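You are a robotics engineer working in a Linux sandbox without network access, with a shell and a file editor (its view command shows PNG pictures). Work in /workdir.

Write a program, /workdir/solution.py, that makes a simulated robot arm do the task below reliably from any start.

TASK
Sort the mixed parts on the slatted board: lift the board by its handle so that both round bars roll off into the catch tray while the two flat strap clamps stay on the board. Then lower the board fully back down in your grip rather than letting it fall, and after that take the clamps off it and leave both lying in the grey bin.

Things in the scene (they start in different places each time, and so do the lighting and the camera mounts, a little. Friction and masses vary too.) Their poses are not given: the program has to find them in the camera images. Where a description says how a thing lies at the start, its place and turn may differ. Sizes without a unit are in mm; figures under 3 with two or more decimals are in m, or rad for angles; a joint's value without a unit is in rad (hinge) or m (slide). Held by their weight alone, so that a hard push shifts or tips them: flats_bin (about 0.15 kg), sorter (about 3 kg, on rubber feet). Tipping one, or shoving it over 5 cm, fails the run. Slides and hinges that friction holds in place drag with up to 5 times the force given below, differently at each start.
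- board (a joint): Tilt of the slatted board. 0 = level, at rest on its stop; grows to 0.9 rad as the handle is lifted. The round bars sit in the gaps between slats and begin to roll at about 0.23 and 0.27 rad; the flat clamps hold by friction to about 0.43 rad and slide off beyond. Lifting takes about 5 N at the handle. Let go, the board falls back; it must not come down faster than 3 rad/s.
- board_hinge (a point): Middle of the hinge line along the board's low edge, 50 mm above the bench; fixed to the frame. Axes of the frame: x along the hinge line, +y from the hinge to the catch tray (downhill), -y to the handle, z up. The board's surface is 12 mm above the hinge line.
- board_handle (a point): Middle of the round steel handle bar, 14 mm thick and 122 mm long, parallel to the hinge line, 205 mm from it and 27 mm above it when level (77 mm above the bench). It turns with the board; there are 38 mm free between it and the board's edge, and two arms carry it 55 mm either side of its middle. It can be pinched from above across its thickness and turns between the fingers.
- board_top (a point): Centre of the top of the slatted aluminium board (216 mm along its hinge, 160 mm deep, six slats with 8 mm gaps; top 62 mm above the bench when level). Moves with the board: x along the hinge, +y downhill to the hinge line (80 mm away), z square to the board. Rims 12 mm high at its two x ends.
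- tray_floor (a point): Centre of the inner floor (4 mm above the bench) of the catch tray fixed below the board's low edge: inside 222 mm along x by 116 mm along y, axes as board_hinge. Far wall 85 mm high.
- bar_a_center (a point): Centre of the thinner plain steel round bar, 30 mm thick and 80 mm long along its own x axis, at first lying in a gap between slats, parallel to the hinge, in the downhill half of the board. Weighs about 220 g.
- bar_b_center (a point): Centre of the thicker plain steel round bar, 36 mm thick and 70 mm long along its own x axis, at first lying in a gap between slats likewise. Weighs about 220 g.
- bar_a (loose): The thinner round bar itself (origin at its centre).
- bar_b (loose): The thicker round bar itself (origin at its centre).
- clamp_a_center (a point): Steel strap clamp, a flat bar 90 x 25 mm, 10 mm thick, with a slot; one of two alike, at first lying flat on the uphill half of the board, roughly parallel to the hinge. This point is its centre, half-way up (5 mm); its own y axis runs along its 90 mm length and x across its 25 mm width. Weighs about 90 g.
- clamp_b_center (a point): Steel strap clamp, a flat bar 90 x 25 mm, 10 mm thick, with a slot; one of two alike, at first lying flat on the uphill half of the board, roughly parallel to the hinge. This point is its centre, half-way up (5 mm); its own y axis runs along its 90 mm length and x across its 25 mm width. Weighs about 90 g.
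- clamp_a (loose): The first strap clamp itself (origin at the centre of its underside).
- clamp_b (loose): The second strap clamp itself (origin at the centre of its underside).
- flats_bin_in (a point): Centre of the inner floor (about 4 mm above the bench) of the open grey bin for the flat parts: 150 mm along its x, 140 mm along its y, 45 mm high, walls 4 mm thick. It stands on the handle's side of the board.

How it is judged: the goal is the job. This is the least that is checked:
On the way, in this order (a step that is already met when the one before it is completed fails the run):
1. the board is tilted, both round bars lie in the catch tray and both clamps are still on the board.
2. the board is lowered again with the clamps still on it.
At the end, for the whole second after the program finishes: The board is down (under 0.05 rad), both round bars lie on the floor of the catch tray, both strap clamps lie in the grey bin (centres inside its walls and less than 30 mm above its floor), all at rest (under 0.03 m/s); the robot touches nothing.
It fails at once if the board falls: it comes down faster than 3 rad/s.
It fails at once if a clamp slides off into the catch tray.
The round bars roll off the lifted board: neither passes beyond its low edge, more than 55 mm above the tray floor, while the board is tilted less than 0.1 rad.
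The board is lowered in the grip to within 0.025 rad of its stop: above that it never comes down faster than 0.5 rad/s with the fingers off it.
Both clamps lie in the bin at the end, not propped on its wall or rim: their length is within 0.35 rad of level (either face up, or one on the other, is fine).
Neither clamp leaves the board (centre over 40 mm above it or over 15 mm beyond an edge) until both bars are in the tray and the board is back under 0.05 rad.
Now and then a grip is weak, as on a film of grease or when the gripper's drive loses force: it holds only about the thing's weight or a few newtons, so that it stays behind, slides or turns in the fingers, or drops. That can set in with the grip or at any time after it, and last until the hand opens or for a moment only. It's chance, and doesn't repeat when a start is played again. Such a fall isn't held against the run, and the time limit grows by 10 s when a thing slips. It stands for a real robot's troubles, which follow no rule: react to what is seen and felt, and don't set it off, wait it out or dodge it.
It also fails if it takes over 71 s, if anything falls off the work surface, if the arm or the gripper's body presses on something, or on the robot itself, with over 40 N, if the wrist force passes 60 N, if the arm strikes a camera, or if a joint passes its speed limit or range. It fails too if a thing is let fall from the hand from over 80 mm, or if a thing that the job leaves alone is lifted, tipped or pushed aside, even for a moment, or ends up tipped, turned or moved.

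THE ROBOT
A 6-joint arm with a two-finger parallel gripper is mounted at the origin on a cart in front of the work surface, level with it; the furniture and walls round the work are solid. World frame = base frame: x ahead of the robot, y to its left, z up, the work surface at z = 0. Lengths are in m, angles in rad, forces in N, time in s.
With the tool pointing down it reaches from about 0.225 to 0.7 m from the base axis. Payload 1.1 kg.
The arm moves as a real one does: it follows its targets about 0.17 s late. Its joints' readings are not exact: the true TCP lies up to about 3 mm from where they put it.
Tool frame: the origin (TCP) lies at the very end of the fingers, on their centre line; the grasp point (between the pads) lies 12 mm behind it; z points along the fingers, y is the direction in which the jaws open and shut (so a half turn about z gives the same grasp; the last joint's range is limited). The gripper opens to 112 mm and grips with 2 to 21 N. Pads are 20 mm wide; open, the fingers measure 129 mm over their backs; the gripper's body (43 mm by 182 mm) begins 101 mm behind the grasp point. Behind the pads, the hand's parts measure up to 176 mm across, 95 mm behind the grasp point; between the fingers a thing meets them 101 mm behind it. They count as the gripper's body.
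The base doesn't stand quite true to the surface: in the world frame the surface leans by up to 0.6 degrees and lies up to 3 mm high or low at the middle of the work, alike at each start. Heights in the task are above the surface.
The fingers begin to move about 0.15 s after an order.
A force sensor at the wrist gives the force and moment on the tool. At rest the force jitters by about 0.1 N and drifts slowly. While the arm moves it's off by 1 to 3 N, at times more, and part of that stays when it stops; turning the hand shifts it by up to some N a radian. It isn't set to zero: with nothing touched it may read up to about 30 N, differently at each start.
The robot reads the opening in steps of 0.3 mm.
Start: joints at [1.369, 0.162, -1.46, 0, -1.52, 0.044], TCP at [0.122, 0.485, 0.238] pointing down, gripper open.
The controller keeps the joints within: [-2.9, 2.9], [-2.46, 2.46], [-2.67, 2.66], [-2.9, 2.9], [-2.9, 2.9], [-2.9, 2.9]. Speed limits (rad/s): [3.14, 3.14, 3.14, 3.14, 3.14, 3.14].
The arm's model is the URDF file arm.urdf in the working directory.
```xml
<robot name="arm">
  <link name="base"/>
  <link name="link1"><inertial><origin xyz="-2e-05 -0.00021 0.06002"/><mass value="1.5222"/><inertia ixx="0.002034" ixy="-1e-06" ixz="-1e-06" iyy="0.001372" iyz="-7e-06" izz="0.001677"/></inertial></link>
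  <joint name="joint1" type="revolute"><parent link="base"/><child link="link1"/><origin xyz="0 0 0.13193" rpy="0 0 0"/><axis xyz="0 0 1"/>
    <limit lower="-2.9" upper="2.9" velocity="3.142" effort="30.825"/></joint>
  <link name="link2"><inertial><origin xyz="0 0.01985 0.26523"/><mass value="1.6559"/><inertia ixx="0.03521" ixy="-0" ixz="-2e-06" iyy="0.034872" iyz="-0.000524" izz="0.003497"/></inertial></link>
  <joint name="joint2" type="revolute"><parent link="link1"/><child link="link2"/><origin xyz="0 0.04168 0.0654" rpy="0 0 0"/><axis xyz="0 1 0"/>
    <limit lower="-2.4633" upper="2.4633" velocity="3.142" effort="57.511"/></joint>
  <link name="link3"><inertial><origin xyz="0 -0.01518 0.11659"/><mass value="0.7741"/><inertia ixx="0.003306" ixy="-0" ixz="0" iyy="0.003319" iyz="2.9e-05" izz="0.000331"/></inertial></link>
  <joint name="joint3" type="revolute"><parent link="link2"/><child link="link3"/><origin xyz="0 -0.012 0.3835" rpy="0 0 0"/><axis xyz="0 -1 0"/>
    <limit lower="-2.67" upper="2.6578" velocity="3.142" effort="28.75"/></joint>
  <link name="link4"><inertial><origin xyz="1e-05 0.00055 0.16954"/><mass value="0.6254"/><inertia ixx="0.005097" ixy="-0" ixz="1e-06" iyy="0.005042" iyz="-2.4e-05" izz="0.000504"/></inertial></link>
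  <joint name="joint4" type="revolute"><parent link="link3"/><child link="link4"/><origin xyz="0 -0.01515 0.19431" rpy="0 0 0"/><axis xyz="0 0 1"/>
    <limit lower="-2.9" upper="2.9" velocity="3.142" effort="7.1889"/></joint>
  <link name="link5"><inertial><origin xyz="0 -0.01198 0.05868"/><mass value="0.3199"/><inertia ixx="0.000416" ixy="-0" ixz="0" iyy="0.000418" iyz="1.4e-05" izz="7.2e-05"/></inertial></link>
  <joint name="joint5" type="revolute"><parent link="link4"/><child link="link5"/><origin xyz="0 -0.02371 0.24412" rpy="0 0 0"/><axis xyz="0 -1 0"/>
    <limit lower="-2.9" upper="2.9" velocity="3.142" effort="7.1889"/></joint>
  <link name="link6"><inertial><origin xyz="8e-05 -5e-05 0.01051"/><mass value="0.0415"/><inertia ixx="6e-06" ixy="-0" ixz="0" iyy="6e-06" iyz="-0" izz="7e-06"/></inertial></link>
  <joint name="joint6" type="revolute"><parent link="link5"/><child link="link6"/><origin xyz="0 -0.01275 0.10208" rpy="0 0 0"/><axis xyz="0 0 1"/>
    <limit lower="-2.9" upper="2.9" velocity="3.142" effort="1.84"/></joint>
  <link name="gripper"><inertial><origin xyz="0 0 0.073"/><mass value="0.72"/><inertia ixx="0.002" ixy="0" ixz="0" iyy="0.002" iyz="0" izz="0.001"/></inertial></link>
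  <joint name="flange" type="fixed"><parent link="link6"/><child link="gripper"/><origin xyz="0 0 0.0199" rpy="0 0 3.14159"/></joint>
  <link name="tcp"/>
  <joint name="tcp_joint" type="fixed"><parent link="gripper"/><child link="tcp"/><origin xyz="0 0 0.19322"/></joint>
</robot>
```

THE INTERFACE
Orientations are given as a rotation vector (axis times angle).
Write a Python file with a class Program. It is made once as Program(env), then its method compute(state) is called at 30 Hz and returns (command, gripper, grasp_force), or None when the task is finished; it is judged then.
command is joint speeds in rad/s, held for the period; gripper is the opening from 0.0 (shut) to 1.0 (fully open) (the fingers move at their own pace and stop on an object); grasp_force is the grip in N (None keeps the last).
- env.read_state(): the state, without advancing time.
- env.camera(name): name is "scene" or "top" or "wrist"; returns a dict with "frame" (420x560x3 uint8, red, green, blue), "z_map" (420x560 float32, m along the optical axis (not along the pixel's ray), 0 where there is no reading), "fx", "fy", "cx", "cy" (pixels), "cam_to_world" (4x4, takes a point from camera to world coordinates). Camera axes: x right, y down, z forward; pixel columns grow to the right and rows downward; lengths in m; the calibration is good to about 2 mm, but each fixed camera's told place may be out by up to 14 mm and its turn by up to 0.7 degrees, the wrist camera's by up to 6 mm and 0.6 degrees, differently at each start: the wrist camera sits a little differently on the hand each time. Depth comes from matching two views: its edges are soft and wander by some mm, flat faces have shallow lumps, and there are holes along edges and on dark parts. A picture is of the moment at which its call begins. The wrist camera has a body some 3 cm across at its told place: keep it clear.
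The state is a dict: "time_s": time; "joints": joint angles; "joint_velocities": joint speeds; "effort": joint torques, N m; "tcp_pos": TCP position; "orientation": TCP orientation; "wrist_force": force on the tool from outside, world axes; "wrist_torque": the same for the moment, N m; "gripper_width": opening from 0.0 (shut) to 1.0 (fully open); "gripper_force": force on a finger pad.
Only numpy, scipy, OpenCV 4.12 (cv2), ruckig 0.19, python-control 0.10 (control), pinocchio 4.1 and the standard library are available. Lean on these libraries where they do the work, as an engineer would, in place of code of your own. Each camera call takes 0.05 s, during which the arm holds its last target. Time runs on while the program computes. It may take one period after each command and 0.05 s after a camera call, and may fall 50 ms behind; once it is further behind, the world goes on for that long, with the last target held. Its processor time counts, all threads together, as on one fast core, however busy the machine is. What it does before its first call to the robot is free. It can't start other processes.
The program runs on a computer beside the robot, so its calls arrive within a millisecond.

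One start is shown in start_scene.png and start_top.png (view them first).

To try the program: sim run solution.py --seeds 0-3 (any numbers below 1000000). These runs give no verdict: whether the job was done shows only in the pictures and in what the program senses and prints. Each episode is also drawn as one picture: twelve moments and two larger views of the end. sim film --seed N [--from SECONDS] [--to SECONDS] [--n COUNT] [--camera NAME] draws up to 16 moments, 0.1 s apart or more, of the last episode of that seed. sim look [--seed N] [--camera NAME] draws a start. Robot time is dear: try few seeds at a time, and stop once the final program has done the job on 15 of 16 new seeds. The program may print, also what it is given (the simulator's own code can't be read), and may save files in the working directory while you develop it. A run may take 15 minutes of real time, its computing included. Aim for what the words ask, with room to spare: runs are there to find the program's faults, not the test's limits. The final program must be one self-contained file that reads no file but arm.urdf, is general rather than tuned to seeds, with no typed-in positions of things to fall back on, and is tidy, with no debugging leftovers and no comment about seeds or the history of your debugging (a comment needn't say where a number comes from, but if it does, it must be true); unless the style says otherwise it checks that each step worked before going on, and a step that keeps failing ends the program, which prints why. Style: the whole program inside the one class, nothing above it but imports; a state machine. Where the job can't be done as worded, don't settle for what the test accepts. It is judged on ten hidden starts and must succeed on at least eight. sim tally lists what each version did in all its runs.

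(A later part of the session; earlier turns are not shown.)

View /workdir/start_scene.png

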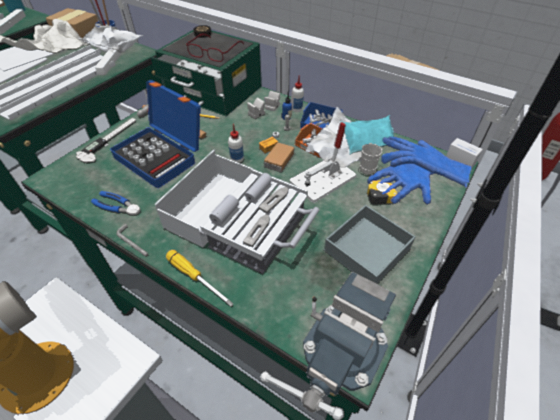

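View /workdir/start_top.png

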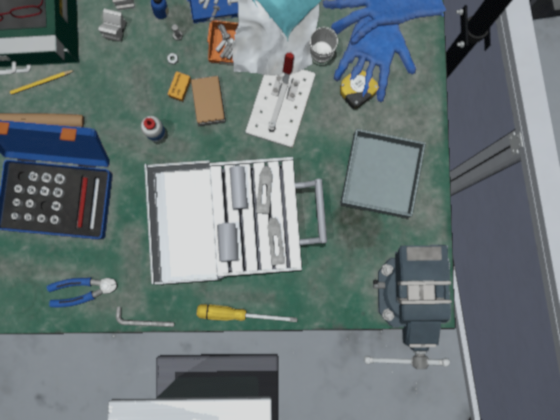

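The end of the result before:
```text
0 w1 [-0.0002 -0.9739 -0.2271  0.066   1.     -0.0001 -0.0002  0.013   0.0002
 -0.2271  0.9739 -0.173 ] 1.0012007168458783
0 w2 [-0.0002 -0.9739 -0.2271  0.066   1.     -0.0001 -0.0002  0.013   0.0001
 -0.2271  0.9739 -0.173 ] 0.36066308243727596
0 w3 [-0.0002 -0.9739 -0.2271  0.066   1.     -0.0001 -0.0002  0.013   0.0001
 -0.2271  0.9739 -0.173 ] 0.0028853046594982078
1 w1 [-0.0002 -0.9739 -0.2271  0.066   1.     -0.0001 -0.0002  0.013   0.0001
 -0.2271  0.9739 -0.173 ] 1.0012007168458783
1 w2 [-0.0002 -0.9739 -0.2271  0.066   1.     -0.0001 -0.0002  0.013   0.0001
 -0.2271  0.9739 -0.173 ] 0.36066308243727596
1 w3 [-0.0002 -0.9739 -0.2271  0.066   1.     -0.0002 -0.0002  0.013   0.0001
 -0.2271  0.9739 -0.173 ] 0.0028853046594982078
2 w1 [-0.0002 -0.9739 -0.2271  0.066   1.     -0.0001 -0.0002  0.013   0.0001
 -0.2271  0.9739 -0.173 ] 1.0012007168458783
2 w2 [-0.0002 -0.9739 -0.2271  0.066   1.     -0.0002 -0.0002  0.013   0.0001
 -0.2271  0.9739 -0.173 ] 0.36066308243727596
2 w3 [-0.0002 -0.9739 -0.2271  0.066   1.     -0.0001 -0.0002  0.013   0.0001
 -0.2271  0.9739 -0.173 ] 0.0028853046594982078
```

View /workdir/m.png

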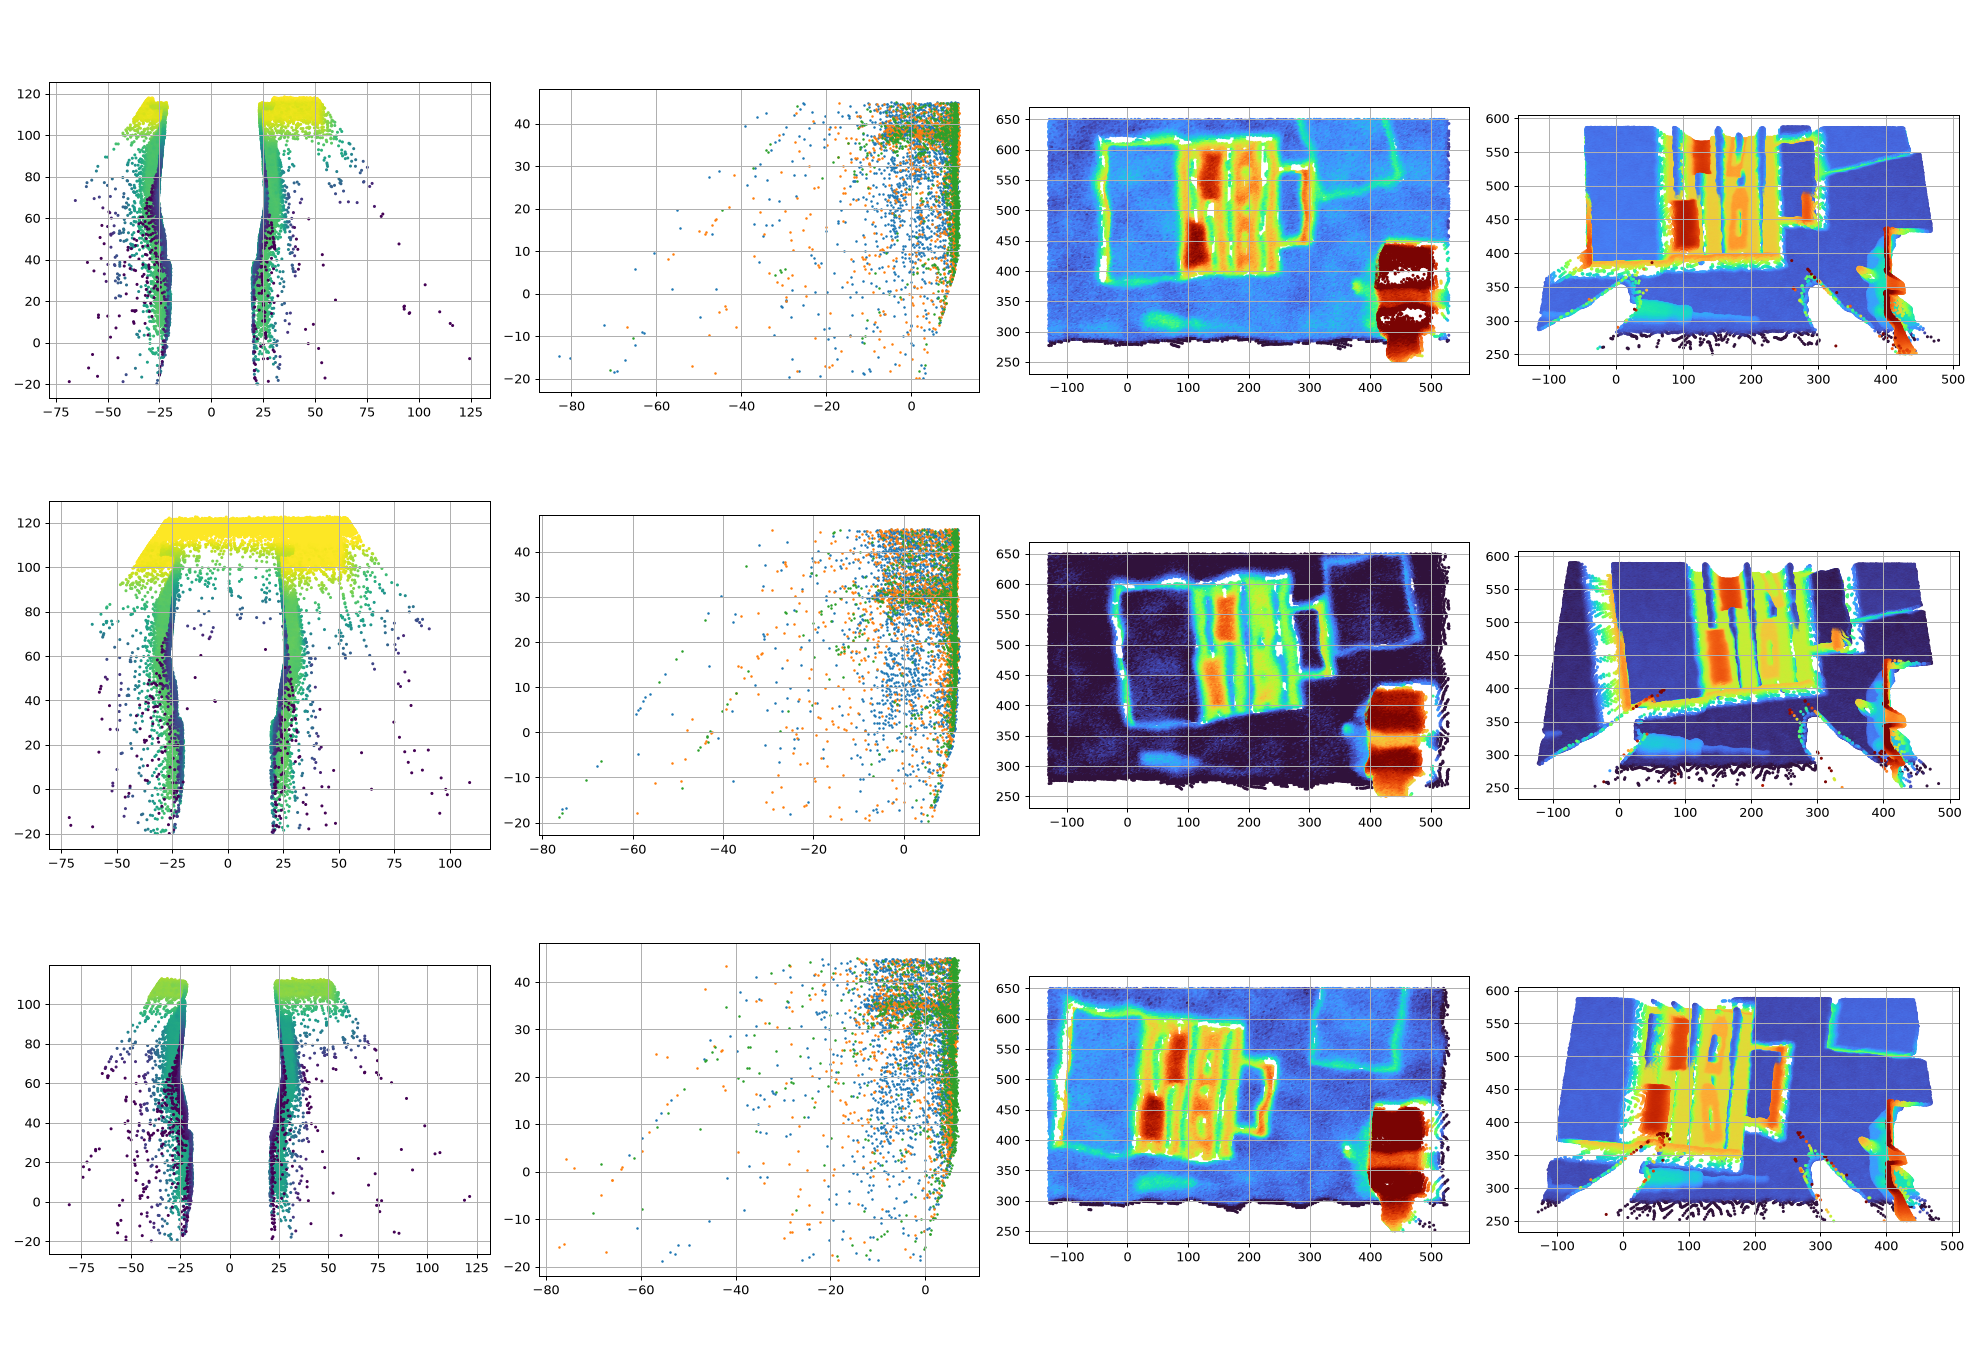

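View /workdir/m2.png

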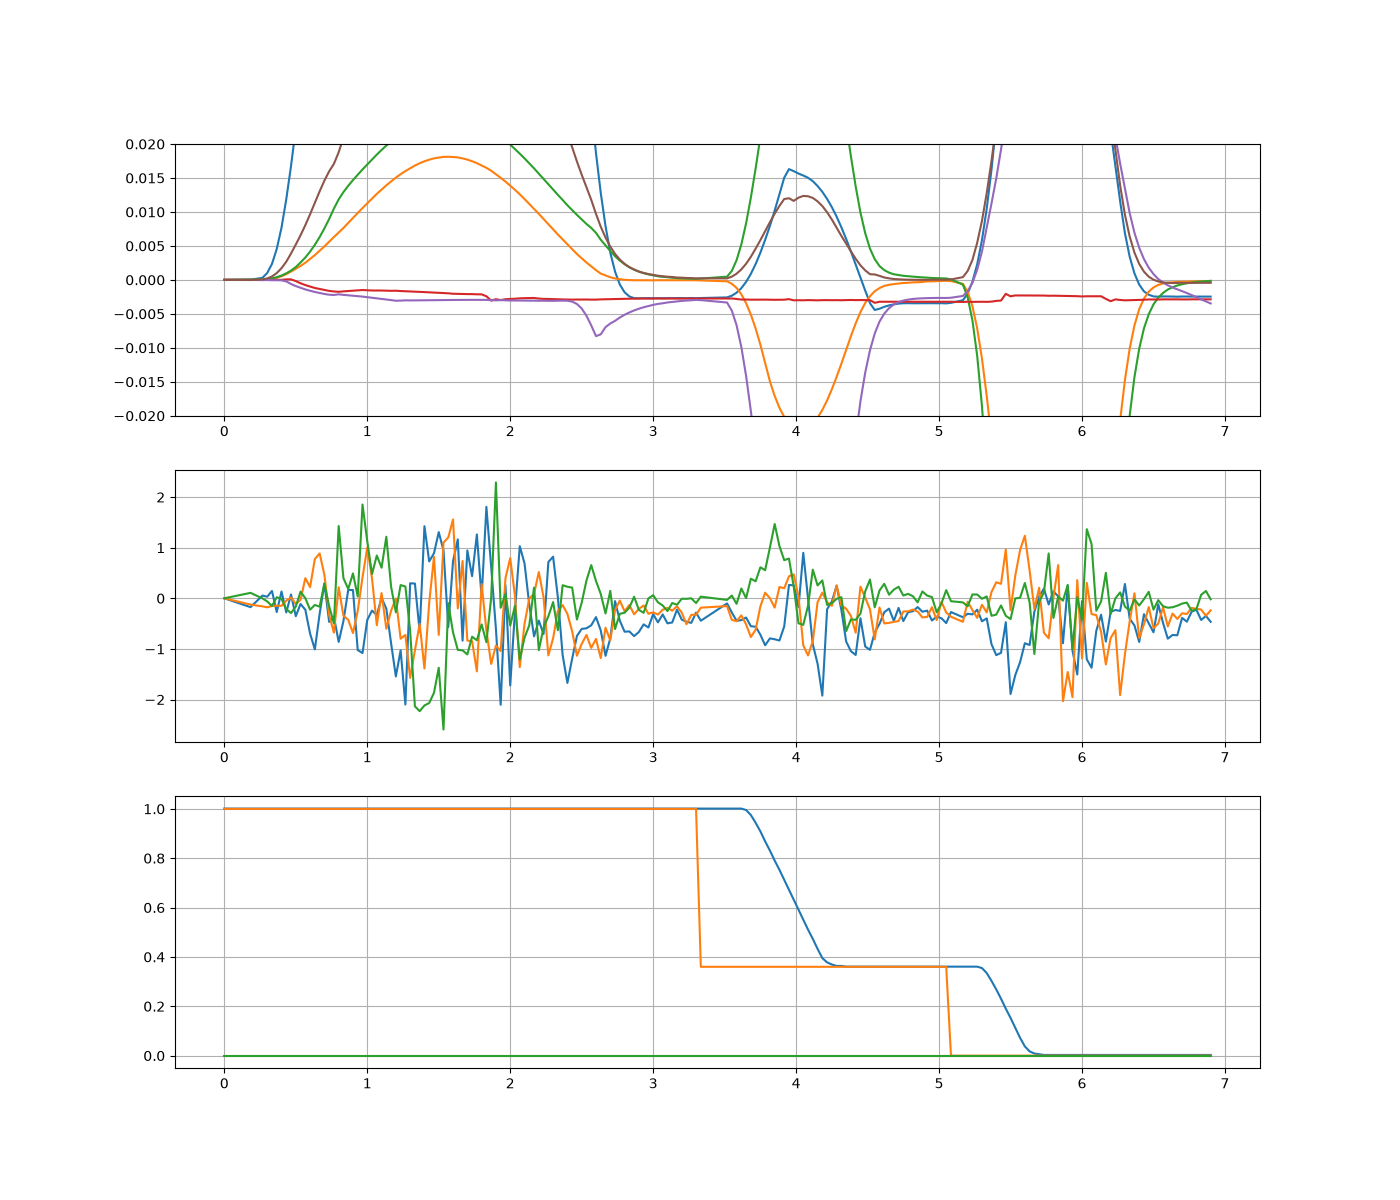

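```bash
cd /workdir; cat > solution.py <<'E'
"""Tip the round bars off the slatted board, lower it, and put the strap clamps in the grey bin."""
from collections import Counter, deque
from types import SimpleNamespace

import cv2
import numpy as np
import pinocchio as pin
import ruckig
from scipy.spatial.transform import Rotation


class Program:
    """A state machine. Each state is a generator that yields joint speeds and returns the next state.

    locate -> survey -> grip_handle -> lift -> lower -> release
           -> inspect_bin -> find_clamp -> pick -> carry -> place -> inspect_bin ... -> done

    The hand always points down, so its pose is (x, y, z, yaw). A thing's frame is (x, y, yaw).
    Point clouds hold world x, world y and height above the bench.
    """

    DT = 1 / 30
    MAX_JOINT_SPEED = 2.5
    MAX_VISITS = dict(locate=3, survey=5, grip_handle=5, lift=4, lower=4, release=5,
                      inspect_bin=9, find_clamp=9, pick=7, carry=7, place=7)

    # Hand
    FULL_OPENING = 0.112
    GRIP_FORCE = 21.0
    PAD_WIDTH = 0.020
    VIEW_HEIGHT = 0.22
    VIEW_REACH = 0.69
    BUMP_FORCE = 12.0
    TOUCH_FORCE = 2.5

    # Sorter, in the frame of its hinge
    HINGE_HEIGHT = 0.050
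    BOARD_HEIGHT = 0.062
    BOARD_HALF_WIDTH = 0.108
    BOARD_DEPTH = 0.160
    HANDLE_REACH = 0.205
    HANDLE_RISE = 0.027
    HANDLE_THICKNESS = 0.014
    HANDLE_GRIP_DEPTH = 0.020
    TRAY_DEPTH = 0.116
    BAR_AREA = 0.0024
    ROLL_TILTS = (0.315, 0.34, 0.365, 0.39)

    # Clamps and bin
    CLAMP_LENGTH = 0.090
    CLAMP_WIDTH = 0.025
    CLAMP_THICKNESS = 0.010
    BIN_HALF = (0.075, 0.070)
    BIN_FLOOR = 0.004
    BIN_HEIGHT = 0.045
    CARRY_HEIGHT = 0.105

    # Templates: boxes of (x from, x to, y from, y to, weight of the box's mean)
    SORTER_TEMPLATE = (
        (-0.108, 0.108, -0.160, 0.0, 2.0), (-0.095, 0.095, 0.020, 0.100, -1.0),
        (-0.061, 0.061, -0.212, -0.198, 0.5), (-0.045, 0.045, -0.195, -0.163, -0.4),
        (-0.140, -0.116, -0.160, 0.0, -0.4), (0.116, 0.140, -0.160, 0.0, -0.4),
        (-0.108, -0.066, -0.195, -0.163, -0.3), (0.066, 0.108, -0.195, -0.163, -0.3))
    BIN_TEMPLATE = (
        (-0.075, 0.075, -0.077, -0.067, 0.25), (-0.075, 0.075, 0.067, 0.077, 0.25),
        (-0.082, -0.072, -0.070, 0.070, 0.25), (0.072, 0.082, -0.070, 0.070, 0.25),
        (-0.062, 0.062, -0.057, 0.057, -1.0))
    CLAMP_TEMPLATE = (
        (-0.045, 0.045, -0.0125, 0.0125, 1.0),
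        (-0.045, 0.045, -0.022, -0.015, -0.15), (-0.045, 0.045, 0.015, 0.022, -0.15),
        (-0.053, -0.047, -0.0125, 0.0125, -0.04), (0.047, 0.053, -0.0125, 0.0125, -0.04))

    def __init__(self, env):
        cv2.setNumThreads(1)
        self.env = env
        self.model = pin.buildModelFromUrdf("arm.urdf")
        self.data = self.model.createData()
        self.tcp_frame = self.model.getFrameId("tcp")

        self.sensed = None
        self.forces = deque(maxlen=3)
        self.free_force = np.zeros(3)       # wrist reading with nothing touched
        self.joints = None                  # joint target
        self.pose = None                    # hand target
        self.opening = self.FULL_OPENING

        self.camera_shift = None            # error of the wrist camera's told place, tool frame
        self.bench = None                   # bench plane in the latest wrist picture
        self.touch_offset = None            # felt height minus seen height
        self.empty_tray = None              # the top camera's first cloud
        self.top_sorter = None              # the sorter as the top camera places it
        self.sorter = None
        self.bin = None
        self.backdrop = {}                  # wrist clouds from before any clamp was moved

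        self.hinge_z = None
        self.level_slope = 0.0
        self.grip_pose = None
        self.tilt = 0.0
        self.sag = 0.0                      # how far the handle has slid down the pads
        self.bars_sorted = False

        self.binned = []
        self.clamp = None
        self.held_width = None
        self.hang = 0.0                     # how far the held clamp reaches below the fingertips
        self.slot = None
        self.lost_at = None

        self.visits = Counter()
        self.trouble = "it made no progress"
        self.state = None
        self.step = None
        self.enter("locate")

    # ------------------------------------------------------------------ state machine

    def compute(self, state):
        self.sensed = state
        self.forces.append(np.array(state["wrist_force"]))
        while self.state not in ("done", "failed"):
            try:
                return next(self.step), self.opening / self.FULL_OPENING, self.GRIP_FORCE
            except StopIteration as finished:
                self.enter(finished.value)
        return None

    def enter(self, name):
        self.visits[name] += 1
        if name in self.MAX_VISITS and self.visits[name] > self.MAX_VISITS[name]:
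            self.trouble = f"too many tries at '{name}'; {self.trouble}"
            name = "failed"
        self.state = name
        if name == "failed":
            self.say(f"Giving up: {self.trouble}.")
        elif name == "done":
            self.say("Done: bars in the tray, board down, both clamps in the bin.")
        else:
            self.step = getattr(self, name)()

    def say(self, text):
        print(f"[{self.sensed['time_s']:5.1f} s] {text}")

    def setback(self, trouble, next_state):
        self.trouble = trouble
        self.say(f"{self.state}: {trouble}")
        return next_state

    # ------------------------------------------------------------------ states: the board

    def locate(self):
        """Find the sorter and the bin roughly, with the top camera."""
        self.adopt_measured_pose()
        yield from self.wait(0.1)
        cloud = self.top_cloud()
        grid = self.grid((0.4, 0.0), 0.7, 0.005)
        score, sorter = self.match_sorter(cloud, grid, np.arange(-np.pi, np.pi, 0.07))
        if score < 2.8:
            return self.setback("the sorter is not to be seen", "locate")

        grid = self.grid(self.to_world(sorter, (0.0, -self.HANDLE_REACH - 0.1)), 0.35, 0.004)
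        along = self.to_local(sorter, grid.xy)[..., 1]
        score, flats_bin = self.match_bin(cloud, grid, np.arange(0, np.pi, 0.07),
                                          along < -self.BOARD_DEPTH - 0.06)
        if score < 0.3:
            return self.setback("the bin is not to be seen", "locate")
        self.empty_tray, self.top_sorter = cloud, sorter
        self.sorter, self.bin = sorter, flats_bin
        return "survey"

    def survey(self):
        """Measure the level board and its handle closely, with the wrist camera."""
        view = yield from self.look_at(self.to_world(self.sorter, (0.0, -0.14)))
        grid = self.grid(self.to_world(self.sorter, (0.0, 0.0)), 0.3, 0.002)
        near = np.linalg.norm(grid.xy - self.sorter[:2], axis=-1) < 0.05
        score, sorter = self.match_sorter(
            view.cloud, grid, self.sorter[2] + np.arange(-0.08, 0.081, 0.01), near)
        local = self.to_local(sorter, view.cloud)
        crest = ((np.abs(local[:, 0]) < 0.045) & (np.abs(local[:, 1] + self.HANDLE_REACH) < 0.015)
                 & (np.abs(view.cloud[:, 2] - self.HINGE_HEIGHT - self.HANDLE_RISE - 0.005) < 0.006))
        if score < 2.8 or crest.sum() < 200:
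            return self.setback("the level board and its handle are not to be seen", "survey")
        sorter[:2] = self.to_world(sorter, (0.0, np.median(local[crest, 1]) + self.HANDLE_REACH))
        self.sorter = sorter
        self.hinge_z = self.bench_z(sorter) + self.HINGE_HEIGHT
        slope = self.board_slope(view)
        if slope is None or abs(slope) > 0.04:
            return self.setback("the board is not level", "survey")
        self.level_slope = slope
        self.backdrop["board"] = view.cloud
        return "grip_handle"

    def grip_handle(self):
        """Pinch the middle of the handle from above."""
        spot = self.to_world(self.sorter, (0.0, -self.HANDLE_REACH))
        z = self.bench_z(spot) + self.HINGE_HEIGHT + self.HANDLE_RISE - self.HANDLE_GRIP_DEPTH
        grip = np.array([*spot, z, self.hand_yaw(spot, self.sorter[2])])
        self.opening = 0.038
        yield from self.move(grip + (0, 0, 0.05, 0))
        yield from self.wait(0.3)
        self.tare()
        if not (yield from self.move(grip, 0.08, self.bumped)):
            yield from self.move_up(self.VIEW_HEIGHT)
            return self.setback("the fingers struck something beside the handle", "survey")
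        yield from self.wait(0.3)
        self.tare()
        yield from self.close_hand()
        if not self.holds(self.HANDLE_THICKNESS):
            return self.setback("the fingers missed the handle", "release")
        yield from self.ease_side_force()
        self.grip_pose, self.tilt, self.sag = self.pose.copy(), 0.0, 0.0
        return "lift"

    def lift(self):
        """Tilt the board no further than it takes for both bars to roll into the tray."""
        for tilt in (0.18, *self.ROLL_TILTS):
            yield from self.swing(tilt, 0.2 if tilt < 0.2 else 0.13, self.handle_lost)
            yield from self.wait(0.3)
            if self.handle_lost():
                return self.setback("the handle slipped out of the fingers", "release")
            if not self.measure_tilt():
                return self.setback("the board's tilt is not to be seen", "lower")
            if self.sag > 0.01:
                return self.setback("the handle is sliding in the fingers", "lower")
            if tilt in self.ROLL_TILTS and (yield from self.await_bars()):
                self.bars_sorted = True
                self.say(f"Both bars are in the tray; tilt {self.tilt:.3f} rad.")
                return "lower"
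        return self.setback("the bars did not both roll into the tray", "lower")

    def lower(self):
        """Bring the board down in the grip until its stop is felt."""
        if not self.handle_lost():
            self.measure_tilt()
        if self.tilt > 0.09:
            yield from self.swing(0.09, 0.25, self.handle_lost)
            yield from self.wait(0.3)
            if not self.handle_lost():
                self.measure_tilt()

        def stopped():
            return self.handle_lost() or self.force()[2] > 1.0

        if self.tilt > 0.025:
            yield from self.swing(0.025, 0.15, stopped)
        yield from self.swing(-0.03, 0.045, stopped)
        yield from self.wait(0.2)
        if self.handle_lost():
            return self.setback("the handle slipped out of the fingers", "release")
        if not self.measure_tilt() or self.tilt > 0.015:
            return self.setback("the board is not yet on its stop", "lower")
        self.say(f"The board is down; tilt {self.tilt:.3f} rad.")
        return "release"

    def release(self):
        """Let go of the handle; start over if the bars are not sorted."""
        yield from self.open_hand(0.038)
        yield from self.move_up(0.15)
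        return "inspect_bin" if self.bars_sorted else "survey"

    # ------------------------------------------------------------------ states: the clamps

    def inspect_bin(self):
        """Measure the bin and see which clamps lie in it."""
        view = yield from self.look_at(self.bin[:2], ahead=0.045)
        grid = self.grid(self.bin[:2], 0.18, 0.002)
        near = np.linalg.norm(grid.xy - self.bin[:2], axis=-1) < 0.06
        turns = np.arange(-0.15, 0.151, 0.025)
        score, flats_bin = self.match_bin(
            view.raw_cloud, grid, self.bin[2] + np.r_[turns, turns + np.pi / 2], near)
        if score < 0.3:
            return self.setback("the bin is not to be seen", "inspect_bin")
        self.bin = flats_bin
        self.backdrop.setdefault("bin", view.cloud)

        clamps = self.see_clamps(view, self.bin[:2])
        self.binned = [clamp for clamp in clamps if self.lies_in_bin(clamp)]
        stacked = any(clamp.top > self.BIN_FLOOR + 1.7 * self.CLAMP_THICKNESS and clamp.pitch < 0.08
                      for clamp in self.binned)
        self.say(f"Clamps lying in the bin: {2 if stacked else len(self.binned)}.")
        return "done" if stacked or len(self.binned) == 2 else "find_clamp"

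    def find_clamp(self):
        """Look for a clamp still to be moved: where one was lost, on the board, round the bin."""
        spots = [self.to_world(self.sorter, (0.0, -0.12)), self.bin[:2]]
        if self.lost_at is not None:
            spots.insert(0, self.lost_at)
        trouble = "a clamp is nowhere to be seen"
        for spot in spots:
            view = yield from self.look_at(spot)
            for clamp in self.see_clamps(view, spot):
                if self.lies_in_bin(clamp):
                    continue
                if self.plan_grasp(clamp, view):
                    self.clamp, self.lost_at = clamp, None
                    return "pick"
                trouble = "there is no room for the fingers beside a clamp"
        return self.setback(trouble, "inspect_bin")

    def pick(self):
        """Straddle the clamp, feel for what it lies on, grip it and raise it."""
        clamp = self.clamp
        grasp = clamp.grasp
        self.opening = clamp.opening
        yield from self.move([*grasp[:2], max(grasp[2] + 0.04, self.carry_z()), grasp[3]])
        yield from self.wait(0.25)
        self.tare()
        offset = self.touch_offset or 0.0
        margin = 0.011 if self.touch_offset is None else 0.006
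        felt = yield from self.touch_down(grasp[2] + offset, margin, margin if clamp.flat else 0.0)
        if felt is not None:
            if felt > grasp[2] + offset + 0.7 * margin + 0.002:
                yield from self.move_up(self.carry_z())
                return self.setback("the fingers landed on something beside the clamp", "find_clamp")
            if clamp.flat:
                self.touch_offset = offset = felt - grasp[2]
            yield from self.move([*grasp[:2], felt + 0.0015, grasp[3]])
            yield from self.wait(0.15)
        yield from self.close_hand()
        self.held_width = self.width()
        if not 0.007 < self.held_width < 0.031:
            return (yield from self.abandon_clamp("the fingers missed the clamp"))
        self.hang = clamp.low_end + offset - self.pose[2]
        self.hang = max(-self.hang, -0.002)
        yield from self.move_up(self.carry_z() + self.hang, self.clamp_lost)
        return "carry"

    def carry(self):
        """Take the clamp to the freer half of the bin."""
        turn = (self.bin[2] - self.pose[3] + np.pi / 4) % (np.pi / 2) - np.pi / 4
        frame = np.array([*self.bin[:2], self.hand_yaw(self.bin[:2], self.pose[3] + turn)])
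        slots = [self.to_world(frame, (0.0, side)) for side in (-0.023, 0.023)]
        others = [clamp.frame[:2] for clamp in self.binned] or [np.zeros(2)]
        slot = max(slots, key=lambda xy: min(np.linalg.norm(xy - other) for other in others))
        if not self.clamp_lost():
            yield from self.move([*slot, self.pose[2], frame[2]], 0.3, self.clamp_lost)
            yield from self.wait(0.25)
        if self.clamp_lost():
            return (yield from self.abandon_clamp("the clamp slipped out of the fingers"))
        return "place"

    def place(self):
        """Set the clamp down on the bin's floor and let go."""
        self.tare()
        floor = self.bench_z(self.bin) + self.BIN_FLOOR + (self.touch_offset or 0.0)
        felt = yield from self.touch_down(floor + self.hang, 0.007, 0.006)
        if felt is not None:
            yield from self.move([*self.pose[:2], felt + 0.0005, self.pose[3]])
        if self.clamp_lost():
            self.say("place: the clamp slipped out of the fingers over the bin")
        yield from self.open_hand(0.036)
        yield from self.move_up(self.carry_z())
        return "inspect_bin"

    def abandon_clamp(self, trouble):
        self.lost_at = np.array(self.sensed["tcp_pos"][:2])
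        yield from self.open_hand(self.clamp.opening)
        yield from self.move_up(self.carry_z() + 0.03)
        return self.setback(trouble, "find_clamp")

    def carry_z(self):
        return self.bench_z(self.pose) + self.CARRY_HEIGHT + (self.touch_offset or 0.0)

    # ------------------------------------------------------------------ touch

    def force(self):
        return np.mean(self.forces, axis=0) - self.free_force

    def tare(self):
        self.free_force = np.mean(self.forces, axis=0)

    def bumped(self):
        return np.linalg.norm(self.force()) > self.BUMP_FORCE

    def width(self):
        return self.sensed["gripper_width"] * self.FULL_OPENING

    def holds(self, thickness):
        return abs(self.width() - thickness) < 0.004

    def handle_lost(self):
        return not self.holds(self.HANDLE_THICKNESS)

    def clamp_lost(self):
        return self.width() < 0.005

    def close_hand(self):
        self.opening = 0.0
        yield from self.wait(0.3)
        widths = deque(maxlen=5)
        for _ in range(45):
            widths.append(self.width())
            if len(widths) == widths.maxlen and np.ptp(widths) < 0.0005:
                return
            yield from self.wait(self.DT)

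    def open_hand(self, opening):
        self.opening = opening
        for _ in range(30):
            if self.width() > opening - 0.002:
                return
            yield from self.wait(self.DT)

    def ease_side_force(self):
        """Shift along the jaws until the gripped handle is no longer pushed sideways."""
        jaws = np.array([-np.sin(self.pose[3]), np.cos(self.pose[3]), 0.0])
        for _ in range(30):
            push = self.force() @ jaws
            if abs(push) < 2.0:
                return
            yield self.track(self.pose + np.r_[jaws, 0.0] * np.clip(push * 2e-5, -2e-4, 2e-4))

    def touch_down(self, z, above, below):
        """Descend, creeping from z + above to z - below. Returns the height of contact, or None."""
        def pressed(limit):
            return lambda: self.force()[2] > limit

        x, y, _, yaw = self.pose
        free = ((yield from self.move([x, y, z + above, yaw], 0.15, pressed(6.0)))
                and (yield from self.move([x, y, z - below, yaw], 0.012, pressed(self.TOUCH_FORCE)))
                and (yield from self.wait(0.2, pressed(self.TOUCH_FORCE))))
        return None if free else self.sensed["tcp_pos"][2]

    # ------------------------------------------------------------------ motion

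    def adopt_measured_pose(self):
        self.joints = np.array(self.sensed["joints"])
        x_axis = Rotation.from_rotvec(self.sensed["orientation"]).apply([1.0, 0.0, 0.0])
        self.pose = np.r_[self.sensed["tcp_pos"], np.arctan2(x_axis[1], x_axis[0])]

    def track(self, pose):
        """Joint speeds that bring the target to this pose in one period."""
        turn = pin.rpy.rpyToMatrix(np.pi, 0.0, pose[3])
        joints = self.joints.copy()
        for _ in range(4):
            jacobian = pin.computeFrameJacobian(self.model, self.data, joints, self.tcp_frame,
                                                pin.LOCAL_WORLD_ALIGNED)
            pin.framesForwardKinematics(self.model, self.data, joints)
            tcp = self.data.oMf[self.tcp_frame]
            error = np.r_[pose[:3] - tcp.translation, pin.log3(turn @ tcp.rotation.T)]
            joints += jacobian.T @ np.linalg.solve(jacobian @ jacobian.T + 1e-5 * np.eye(6), error)
        joints = np.clip(joints, self.model.lowerPositionLimit + 0.02, self.model.upperPositionLimit - 0.02)
        speeds = (joints - self.joints) / self.DT
        speeds /= max(1.0, np.abs(speeds).max() / self.MAX_JOINT_SPEED)
        self.joints += speeds * self.DT
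        self.pose = np.array(pose, float)
        return speeds

    def profile(self, length, speed, acceleration):
        """Fractions of the way along a jerk-limited move, one per period."""
        if length < 1e-6:
            return [1.0]
        request = ruckig.InputParameter(1)
        request.current_position, request.target_position = [0.0], [length]
        request.max_velocity, request.max_acceleration = [speed], [acceleration]
        request.max_jerk = [10 * acceleration]
        trajectory = ruckig.Trajectory(1)
        ruckig.Ruckig(1).calculate(request, trajectory)
        times = np.arange(self.DT, trajectory.duration, self.DT)
        return [trajectory.at_time(time)[0][0] / length for time in times] + [1.0]

    def move(self, goal, speed=0.45, stop=None):
        """Move in a straight line. Returns False if the stop condition cut the move short."""
        start = self.pose.copy()
        way = np.asarray(goal) - start
        length = max(np.linalg.norm(way[:3]), 0.3 * abs(way[3]))
        for fraction in self.profile(length, speed, 1.5):
            if stop and stop():
                return False
            yield self.track(start + fraction * way)
        return True

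    def move_up(self, z, stop=None):
        x, y, now, yaw = self.pose
        return (yield from self.move([x, y, max(z, now), yaw], 0.25, stop))

    def wait(self, seconds, stop=None):
        for _ in range(round(seconds / self.DT)):
            if stop and stop():
                return False
            yield np.zeros(6)
        return True

    def handle_travel(self, tilt):
        """How far the hand's pose changes as the handle goes from level to this tilt."""
        sin, cos = np.sin(tilt), np.cos(tilt)
        inward = self.HANDLE_REACH * (1 - cos) + self.HANDLE_RISE * sin
        upward = self.HANDLE_REACH * sin - self.HANDLE_RISE * (1 - cos)
        return np.array([-np.sin(self.sorter[2]) * inward, np.cos(self.sorter[2]) * inward, upward, 0.0])

    def swing(self, tilt, speed, stop):
        """Take the gripped handle along its arc to this tilt."""
        start = self.tilt
        for fraction in self.profile(abs(tilt - start), speed, 0.8):
            if stop():
                return
            self.tilt = start + fraction * (tilt - start)
            yield self.track(self.grip_pose + self.handle_travel(self.tilt) + (0, 0, self.sag, 0))

    @staticmethod
    def hand_yaw(spot, axis):
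        """The hand's yaw along this axis that puts the wrist camera away from the base."""
        outward = np.arctan2(spot[1], spot[0])
        return outward + (axis - outward + np.pi / 2) % np.pi - np.pi / 2

    def look_at(self, spot, ahead=0.02):
        """Open the hand, hold the wrist camera over a spot, and take a picture."""
        yaw = self.hand_yaw(self.sorter[:2], self.sorter[2])
        xy = self.to_world((*spot, yaw), (-ahead, 0.0))
        xy *= min(1.0, self.VIEW_REACH / np.linalg.norm(xy))
        self.opening = self.FULL_OPENING
        yield from self.move([*xy, self.VIEW_HEIGHT, yaw], 0.55)
        yield from self.wait(0.35)
        if self.camera_shift is None:
            yield from self.wait(0.3)
            self.joints = np.array(self.sensed["joints"])
            self.calibrate_wrist_camera()
        view = self.wrist_view()
        self.bench = self.bench_plane(view.points[view.flat])
        view.raw_cloud = self.above(self.bench, view.points)
        view.cloud = view.raw_cloud[view.flat]
        return view

    # ------------------------------------------------------------------ clouds

    def picture(self, name):
        """World points for each pixel of a camera, its depth, and the width of a pixel at 1 m."""
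        shot = self.env.camera(name)
        depth = np.asarray(shot["z_map"], np.float32)
        rows, columns = np.indices(depth.shape, np.float32)
        points = np.dstack([(columns - shot["cx"]) / shot["fx"] * depth,
                            (rows - shot["cy"]) / shot["fy"] * depth, depth]).astype(np.float32)
        return cv2.transform(points, np.asarray(shot["cam_to_world"])[:3]), depth, 1 / shot["fx"]

    def top_cloud(self):
        points, depth, _ = self.picture("top")
        points = points[depth > 0]
        return self.above(self.bench_plane(points), points)

    def calibrate_wrist_camera(self):
        """Find the camera's sideways error from where it sees the open fingers."""
        points, depth, _ = self.picture("wrist")
        turn = Rotation.from_rotvec(self.sensed["orientation"]).as_matrix()
        x, y, z = ((points[depth > 0] - self.sensed["tcp_pos"]) @ turn).T
        pads = (np.abs(z + 0.02) < 0.008) & (np.abs(np.abs(y) - self.width() / 2) < 0.016) & (np.abs(x) < 0.025)
        self.camera_shift = np.zeros(3)
        if pads.sum() > 200:
            front = np.percentile(x[pads], 85)
            inner = pads & (np.abs(front - x - self.PAD_WIDTH / 2) < 0.005)
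            left, right = y[inner & (y < 0)], y[inner & (y > 0)]
            if min(len(left), len(right)) > 20:
                self.camera_shift[:2] = front - self.PAD_WIDTH / 2, (np.median(left) + np.median(right)) / 2

    def wrist_view(self):
        """World points from the wrist camera without the hand; 'flat' marks those off depth edges."""
        points, depth, pixel = self.picture("wrist")
        seen = depth > 0
        points -= Rotation.from_rotvec(self.sensed["orientation"]).apply(self.camera_shift).astype(np.float32)
        hand = seen & (points[..., 2] > self.sensed["tcp_pos"][2] + 0.012)
        keep = seen & ~cv2.dilate(hand.astype(np.uint8), np.ones((21, 21), np.uint8)).astype(bool)
        block = np.ones((3, 3), np.uint8)
        step = cv2.dilate(depth, block) - cv2.erode(np.where(seen, depth, np.float32(9)), block)
        return SimpleNamespace(points=points[keep], flat=(step < 6 * pixel * depth)[keep])

    @staticmethod
    def bench_plane(points):
        """Coefficients (a, b, c) of the bench z = a x + b y + c: the dominant plane near z = 0."""
        points = points[::11]
        points = points[np.abs(points[:, 2]) < 0.04].astype(float)
        counts, edges = np.histogram(points[:, 2], 20, (-0.04, 0.04))
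        plane = np.array([0.0, 0.0, edges[counts.argmax()] + 0.002])
        design = np.c_[points[:, :2], np.ones(len(points))]
        for band in (0.010, 0.007, 0.005, 0.003, 0.003, 0.002, 0.002):
            residual = points[:, 2] - design @ plane
            inliers = (residual < band) & (residual > -2 * band)
            plane = np.linalg.lstsq(design[inliers], points[inliers, 2], rcond=None)[0]
        return plane

    @staticmethod
    def above(plane, points):
        return np.c_[points[:, :2], points[:, 2] - points[:, :2] @ plane[:2] - plane[2]]

    def bench_z(self, spot):
        return self.bench @ (spot[0], spot[1], 1.0)

    @staticmethod
    def to_world(frame, xy):
        sin, cos = np.sin(frame[2]), np.cos(frame[2])
        return np.asarray(xy) @ np.array([[cos, sin], [-sin, cos]]) + frame[:2]

    @staticmethod
    def to_local(frame, points):
        sin, cos = np.sin(frame[2]), np.cos(frame[2])
        return (points[..., :2] - frame[:2]) @ np.array([[cos, -sin], [sin, cos]])

    @staticmethod
    def grid(centre, span, cell):
        """A square of cells round a centre, with the world place of each."""
        steps = np.arange(-round(span / cell), round(span / cell) + 1) * cell
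        xy = np.dstack(np.meshgrid(steps + centre[0], steps + centre[1], indexing="ij"))
        return SimpleNamespace(xy=xy, cell=cell)

    @staticmethod
    def height_map(cloud, grid):
        """Height of the highest point in each cell; -1 where nothing is seen."""
        heights = np.full(grid.xy.shape[:2], -1.0)
        cells = np.rint((cloud[:, :2] - grid.xy[0, 0]) / grid.cell).astype(int)
        inside = ((cells >= 0) & (cells < len(heights))).all(axis=1)
        np.maximum.at(heights.reshape(-1), cells[inside] @ (len(heights), 1), cloud[inside, 2])
        return heights

    # ------------------------------------------------------------------ recognition

    def match(self, feature, grid, template, yaws, allowed=True):
        """Score and frame of the best fit of a template to a feature map."""
        boxes = np.array(template)
        radius = np.hypot(np.abs(boxes[:, :2]).max(axis=1), np.abs(boxes[:, 2:4]).max(axis=1)).max()
        x, y = self.grid((0.0, 0.0), radius, grid.cell).xy.transpose(2, 0, 1) / grid.cell
        kernel = np.zeros(x.shape, np.float32)
        for (x0, x1, y0, y1), weight in zip(boxes[:, :4] / grid.cell, boxes[:, 4]):
            cover = (np.clip(np.minimum(x - x0, x1 - x) + 0.5, 0, 1)
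                     * np.clip(np.minimum(y - y0, y1 - y) + 0.5, 0, 1))
            kernel += weight * cover / cover.sum()
        feature, middle = feature.astype(np.float32), len(kernel) // 2
        best = (-np.inf, None)
        for yaw in yaws:
            turn = cv2.getRotationMatrix2D((middle, middle), np.degrees(yaw), 1.0)
            turned = cv2.warpAffine(kernel, turn, kernel.shape)
            scores = np.where(allowed, cv2.filter2D(feature, -1, turned, borderType=cv2.BORDER_CONSTANT), -np.inf)
            cell = np.unravel_index(scores.argmax(), scores.shape)
            if scores[cell] > best[0]:
                best = (scores[cell], np.r_[grid.xy[cell], yaw])
        return best

    def match_sorter(self, cloud, grid, yaws, allowed=True):
        heights = self.height_map(cloud, grid)
        feature = np.where((heights > 0.04) & (heights < 0.11), 1.0, -1.0) * (heights > -0.03)
        return self.match(feature, grid, self.SORTER_TEMPLATE, yaws, allowed)

    def match_bin(self, cloud, grid, yaws, allowed):
        heights = self.height_map(cloud, grid)
        feature = np.clip((heights - self.BIN_FLOOR) / 0.025, 0, 1) * (heights < self.BIN_HEIGHT + 0.01)
        return self.match(feature, grid, self.BIN_TEMPLATE, yaws, allowed)

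    def board_slope(self, view):
        """Slope of the slats in a wrist picture, or None if they are not to be seen."""
        points = view.points[view.flat][::3]
        x, y = self.to_local(self.sorter, points).T
        z = points[:, 2] - self.hinge_z
        radius = np.hypot(y, z)
        over = (np.abs(x) < self.BOARD_HALF_WIDTH - 0.012) & (y < -0.02) & (radius < self.BOARD_DEPTH)
        x, y, z, radius = x[over], y[over], z[over], radius[over]
        angle = np.arctan2(z, -y) - np.arcsin((self.BOARD_HEIGHT - self.HINGE_HEIGHT) / radius)
        counts, edges = np.histogram(angle, 35, (-0.1, 0.6))
        slats = np.abs(angle - edges[counts.argmax()] - 0.01) * radius < 0.004
        design = np.c_[x, -y, np.ones(len(x))]
        for band in (0.003, 0.002, 0.0015, 0.0015):
            if slats.sum() < 500:
                return None
            plane = np.linalg.lstsq(design[slats], z[slats], rcond=None)[0]
            slats = np.abs(z - design @ plane) < band
        return np.arctan(plane[1])

    def measure_tilt(self):
        """Update the tilt, and with it the handle's slide in the fingers, from a wrist picture."""
        slope = self.board_slope(self.wrist_view())
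        if slope is None:
            return False
        self.tilt = slope - self.level_slope
        self.sag = self.pose[2] - self.grip_pose[2] - self.handle_travel(self.tilt)[2]
        return True

    def await_bars(self):
        """Hold still until the top camera shows two bars' worth of new things in the tray."""
        grid = self.grid(self.to_world(self.top_sorter, (0.0, self.TRAY_DEPTH / 2)), 0.14, 0.004)
        x, y = self.to_local(self.top_sorter, grid.xy).transpose(2, 0, 1)
        before = self.height_map(self.empty_tray, grid)
        tray = (np.abs(x) < self.BOARD_HALF_WIDTH + 0.005) & (y > 0) & (y < self.TRAY_DEPTH + 0.005) & (before > -1)
        sightings = 0
        for _ in range(4):
            if not (yield from self.wait(0.25, self.handle_lost)):
                return False
            now = self.height_map(self.top_cloud(), grid)
            area = (tray & (now - before > 0.012) & (now < 0.055)).sum() * grid.cell ** 2
            sightings = sightings + 1 if area > 1.45 * self.BAR_AREA else 0
            if sightings == 2:
                return True
        return False

    def clampless_heights(self, grid):
        """What the height map would be without clamps; infinite where that is not known."""
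        heights = self.height_map(np.vstack(list(self.backdrop.values())), grid)
        heights = cv2.dilate(heights, np.ones((5, 5), np.uint8))
        heights = np.where(heights > -1, heights, cv2.dilate(heights, np.ones((11, 11), np.uint8)))
        heights[heights < -0.03] = np.inf
        x, y = self.to_local(self.sorter, grid.xy).transpose(2, 0, 1)
        heights[(np.abs(x) < self.BOARD_HALF_WIDTH + 0.02) & (y > 0)] = np.inf
        board = (y > -self.BOARD_DEPTH - 0.003) & (y <= 0)
        heights[board & (np.abs(x) < self.BOARD_HALF_WIDTH + 0.012)] = self.BOARD_HEIGHT + 0.012
        heights[board & (np.abs(x) < self.BOARD_HALF_WIDTH - 0.005)] = self.BOARD_HEIGHT
        outside = (np.abs(self.to_local(self.bin, grid.xy)) - self.BIN_HALF).max(axis=-1)
        heights[outside < 0.010] = np.maximum(heights[outside < 0.010], self.BIN_HEIGHT)
        heights[outside < -0.006] = self.BIN_FLOOR
        return heights

    def see_clamps(self, view, spot):
        """Up to two clamps near a spot: whatever of their size stands out from the clampless scene."""
        grid = self.grid(spot, 0.19, 0.002)
        heights = self.height_map(view.cloud, grid)
        ground = self.clampless_heights(grid)
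        raised = (heights - ground > self.CLAMP_THICKNESS / 2).astype(np.uint8)
        mask = cv2.morphologyEx(raised, cv2.MORPH_OPEN, np.ones((2, 2), np.uint8))
        mask = cv2.morphologyEx(raised, cv2.MORPH_CLOSE, cv2.getStructuringElement(cv2.MORPH_ELLIPSE, (7, 7)))
        mask = cv2.morphologyEx(mask, cv2.MORPH_OPEN, np.ones((3, 3), np.uint8))
        clamps = []
        while len(clamps) < 2 and mask.sum() > 100:
            _, frame = self.match(mask, grid, self.CLAMP_TEMPLATE, np.arange(0, np.pi, 0.15))
            score, frame = self.match(mask, grid, self.CLAMP_TEMPLATE, frame[2] + np.arange(-0.1, 0.11, 0.025),
                                      np.linalg.norm(grid.xy - frame[:2], axis=-1) < 0.02)
            if score < 0.33:
                break
            x, y = self.to_local(frame, grid.xy).transpose(2, 0, 1)
            outside = np.maximum(np.abs(x) - self.CLAMP_LENGTH / 2, np.abs(y) - self.CLAMP_WIDTH / 2)
            face = (outside < 0) & (raised & mask).astype(bool)
            rise, top = np.polyfit(x[face], heights[face], 1)
            mask[outside < 0.003] = 0
            clamps.append(SimpleNamespace(frame=frame, top=top, rise=rise, pitch=abs(np.arctan(rise)),
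                                          score=score, ground=np.median(ground[face])))
        return clamps

    def lies_in_bin(self, clamp):
        inside = (np.abs(self.to_local(self.bin, clamp.frame)) < self.BIN_HALF).all()
        return inside and clamp.pitch < 0.28 and clamp.top < self.BIN_FLOOR + 0.03

    def plan_grasp(self, clamp, view):
        """Choose a place along the clamp, and an opening, that leave room for the hand."""
        clamp.flat = clamp.pitch < 0.08 and clamp.top - clamp.ground < 1.5 * self.CLAMP_THICKNESS
        bench = self.bench_z(clamp.frame)
        clamp.low_end = bench + clamp.top - abs(clamp.rise) * self.CLAMP_LENGTH / 2 - self.CLAMP_THICKNESS
        if clamp.flat:
            clamp.low_end = bench + clamp.ground
        x, y = self.to_local(clamp.frame, view.cloud).T
        near = (np.abs(x) < 0.07) & (np.abs(y) < 0.1)
        x, y, heights = x[near], np.abs(y[near]), view.cloud[near, 2]
        for shift in (0.0, 0.012, -0.012, 0.024, -0.024, 0.034, -0.034):
            tip = clamp.ground if clamp.flat else clamp.top + clamp.rise * shift - 0.016
            tip = max(tip, clamp.ground)
            body = (np.abs(x - shift) < 0.028) & (heights > tip + 0.095)
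            for opening in (0.042, 0.033):
                fingers = ((np.abs(x - shift) < self.PAD_WIDTH / 2 + 0.002) & (heights > tip + 0.006)
                           & (y > opening / 2) & (y < opening / 2 + 0.012))
                if fingers.sum() + body.sum() < 12:
                    spot = self.to_world(clamp.frame, (shift, 0.0))
                    clamp.grasp = np.array([*spot, bench + tip, self.hand_yaw(spot, clamp.frame[2])])
                    clamp.opening = opening
                    return True
        return False
E
cat > dev/off.py <<'E'
import sys;sys.path.insert(0,'.');sys.path.insert(0,'dev')
import pickle,numpy as np,time,cv2
from solution import Program
np.set_printoptions(precision=4,suppress=True)
class Env:
    def camera(s,n): return s.d[n] if n!='wrist' else s.d[s.w]
for k in range(3):
    e=Env();e.d=pickle.load(open(f'dev/d{k}.pkl','rb'));p=Program(e);p.sensed=e.d['log'][0][0]
    m=p.match
    def mm(*a,**k):
        t=time.time();r=m(*a,**k);print('  match',r,round(time.time()-t,3));return r
    p.match=mm
    list(p.locate())
    e.w='w1';p.sensed=e.d['w1']['st'];list(p.survey());print(p.camera_shift,p.sorter,p.level_slope,p.bench)
    v=p.wrist_view();v.cloud=p.above(p.bench,v.points)[v.flat]
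    for c in p.see_clamps(v,p.to_world(p.sorter,(0,-.12))): print(p.plan_grasp(c,v),c)
    c=p.empty_tray;print('vise',np.percentile(c[(abs(c[:,0]-.38)<.08)&(abs(c[:,1]+.45)<.05),2],[90,99]))
E
python3 dev/off.py
```

```text
  match (np.float32(4.8156004), array([ 0.505 , -0.09  ,  0.0084])) 0.461
  match (np.float32(0.33008334), array([ 0.5996, -0.367 ,  0.21  ])) 0.102
  match (np.float32(3.0252573), array([ 0.485 , -0.078 ,  0.0584])) 0.15
[ 0.0001 -0.0003  0.    ] [ 0.4849 -0.0767  0.0584] -0.004796297064445145 [0.0073 0.013  0.0031]
  match (np.float32(0.9107175), array([ 0.4419, -0.1825,  0.    ])) 0.05
  match (np.float32(0.9107175), array([ 0.4419, -0.1825, -0.    ])) 0.022
  match (np.float32(0.7213333), array([ 0.4319, -0.1065,  0.    ])) 0.051
  match (np.float32(0.7213333), array([ 0.4319, -0.1065, -0.    ])) 0.022
True namespace(frame=array([ 0.4419, -0.1825, -0.    ]), top=np.float64(0.071519956160108), rise=np.float64(-0.007299459749325007), pitch=np.float64(0.0072993301099239525), score=np.float32(0.9107175), ground=np.float64(0.062), flat=np.True_, low_end=np.float64(0.06597032260001634), grasp=array([ 0.4419, -0.1825,  0.066 ,  0.    ]), opening=0.042)
True namespace(frame=array([ 0.4319, -0.1065, -0.    ]), top=np.float64(0.09476206253870031), rise=np.float64(-0.016313532777366812), pitch=np.float64(0.016312085827564115), score=np.float32(0.7213333), ground=np.float64(0.062), flat=np.False_, low_end=np.float64(0.08891629568087343), grasp=array([ 0.4319, -0.1065,  0.0837,  0.    ]), opening=0.042)
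vise [0.1236 0.1277]
  match (np.float32(4.7722454), array([ 0.49  , -0.12  ,  0.0784])) 0.441
  match (np.float32(0.53772026), array([ 0.5699, -0.4001,  0.14  ])) 0.102
  match (np.float32(2.8297706), array([ 0.48  , -0.124 ,  0.1484])) 0.162
[ 0.0009 -0.0003  0.    ] [ 0.4796 -0.1215  0.1484] -0.003144148361353192 [ 0.0048  0.0037 -0.0066]
  match (np.float32(0.9202667), array([ 0.4554, -0.2282,  0.    ])) 0.043
  match (np.float32(0.9202667), array([ 0.4554, -0.2282, -0.    ])) 0.019
  match (np.float32(0.8103889), array([ 0.4474, -0.1522,  0.15  ])) 0.043
  match (np.float32(0.8136667), array([ 0.4454, -0.1522,  0.125 ])) 0.019
True namespace(frame=array([ 0.4554, -0.2282, -0.    ]), top=np.float64(0.072107212961759), rise=np.float64(-0.014725253847499738), pitch=np.float64(0.01472418967846025), score=np.float32(0.9202667), ground=np.float64(0.062), flat=np.True_, low_end=np.float64(0.056735758241213415), grasp=array([ 0.4554, -0.2282,  0.0567,  0.    ]), opening=0.042)
True namespace(frame=array([ 0.4454, -0.1522,  0.125 ]), top=np.float64(0.09008857200619329), rise=np.float64(-0.01468880985001204), pitch=np.float64(0.014687753561991462), score=np.float32(0.8136667), ground=np.float64(0.062), flat=np.False_, low_end=np.float64(0.07439697545126579), grasp=array([ 0.4454, -0.1522,  0.0691,  0.125 ]), opening=0.042)
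vise [0.1233 0.1268]
  match (np.float32(4.7199006), array([ 0.495 , -0.025 , -0.1316])) 0.456
  match (np.float32(0.47391465), array([ 0.595 , -0.3794,  3.01  ])) 0.101
  match (np.float32(3.3528945), array([ 0.469 , -0.029 , -0.0916])) 0.152
[-0.0042  0.0008  0.    ] [ 0.4692 -0.0272 -0.0916] 0.004966720426139118 [0.0026 0.0052 0.0011]
  match (np.float32(0.8930417), array([ 0.5182, -0.1427,  3.    ])) 0.052
  match (np.float32(0.8930417), array([ 0.5182, -0.1427,  3.    ])) 0.023
  match (np.float32(0.86452067), array([ 0.4062, -0.1347,  0.    ])) 0.052
  match (np.float32(0.8744259), array([ 0.4082, -0.1347,  0.075 ])) 0.023
True namespace(frame=array([ 0.5182, -0.1427,  3.    ]), top=np.float64(0.07087662464255973), rise=np.float64(-0.00025976244663339), pitch=np.float64(0.0002597624407907675), score=np.float32(0.8930417), ground=np.float64(0.062), flat=np.True_, low_end=np.float64(0.06371355968037644), grasp=array([ 0.5182, -0.1427,  0.0637, -0.1416]), opening=0.042)
True namespace(frame=array([ 0.4082, -0.1347,  0.075 ]), top=np.float64(0.07147529184947703), rise=np.float64(-0.006623600884492676), pitch=np.float64(0.006623504023307242), score=np.float32(0.8744259), ground=np.float64(0.062), flat=np.True_, low_end=np.float64(0.06346708317772833), grasp=array([ 0.4082, -0.1347,  0.0635,  0.075 ]), opening=0.042)
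vise [0.1254 0.1297]
```

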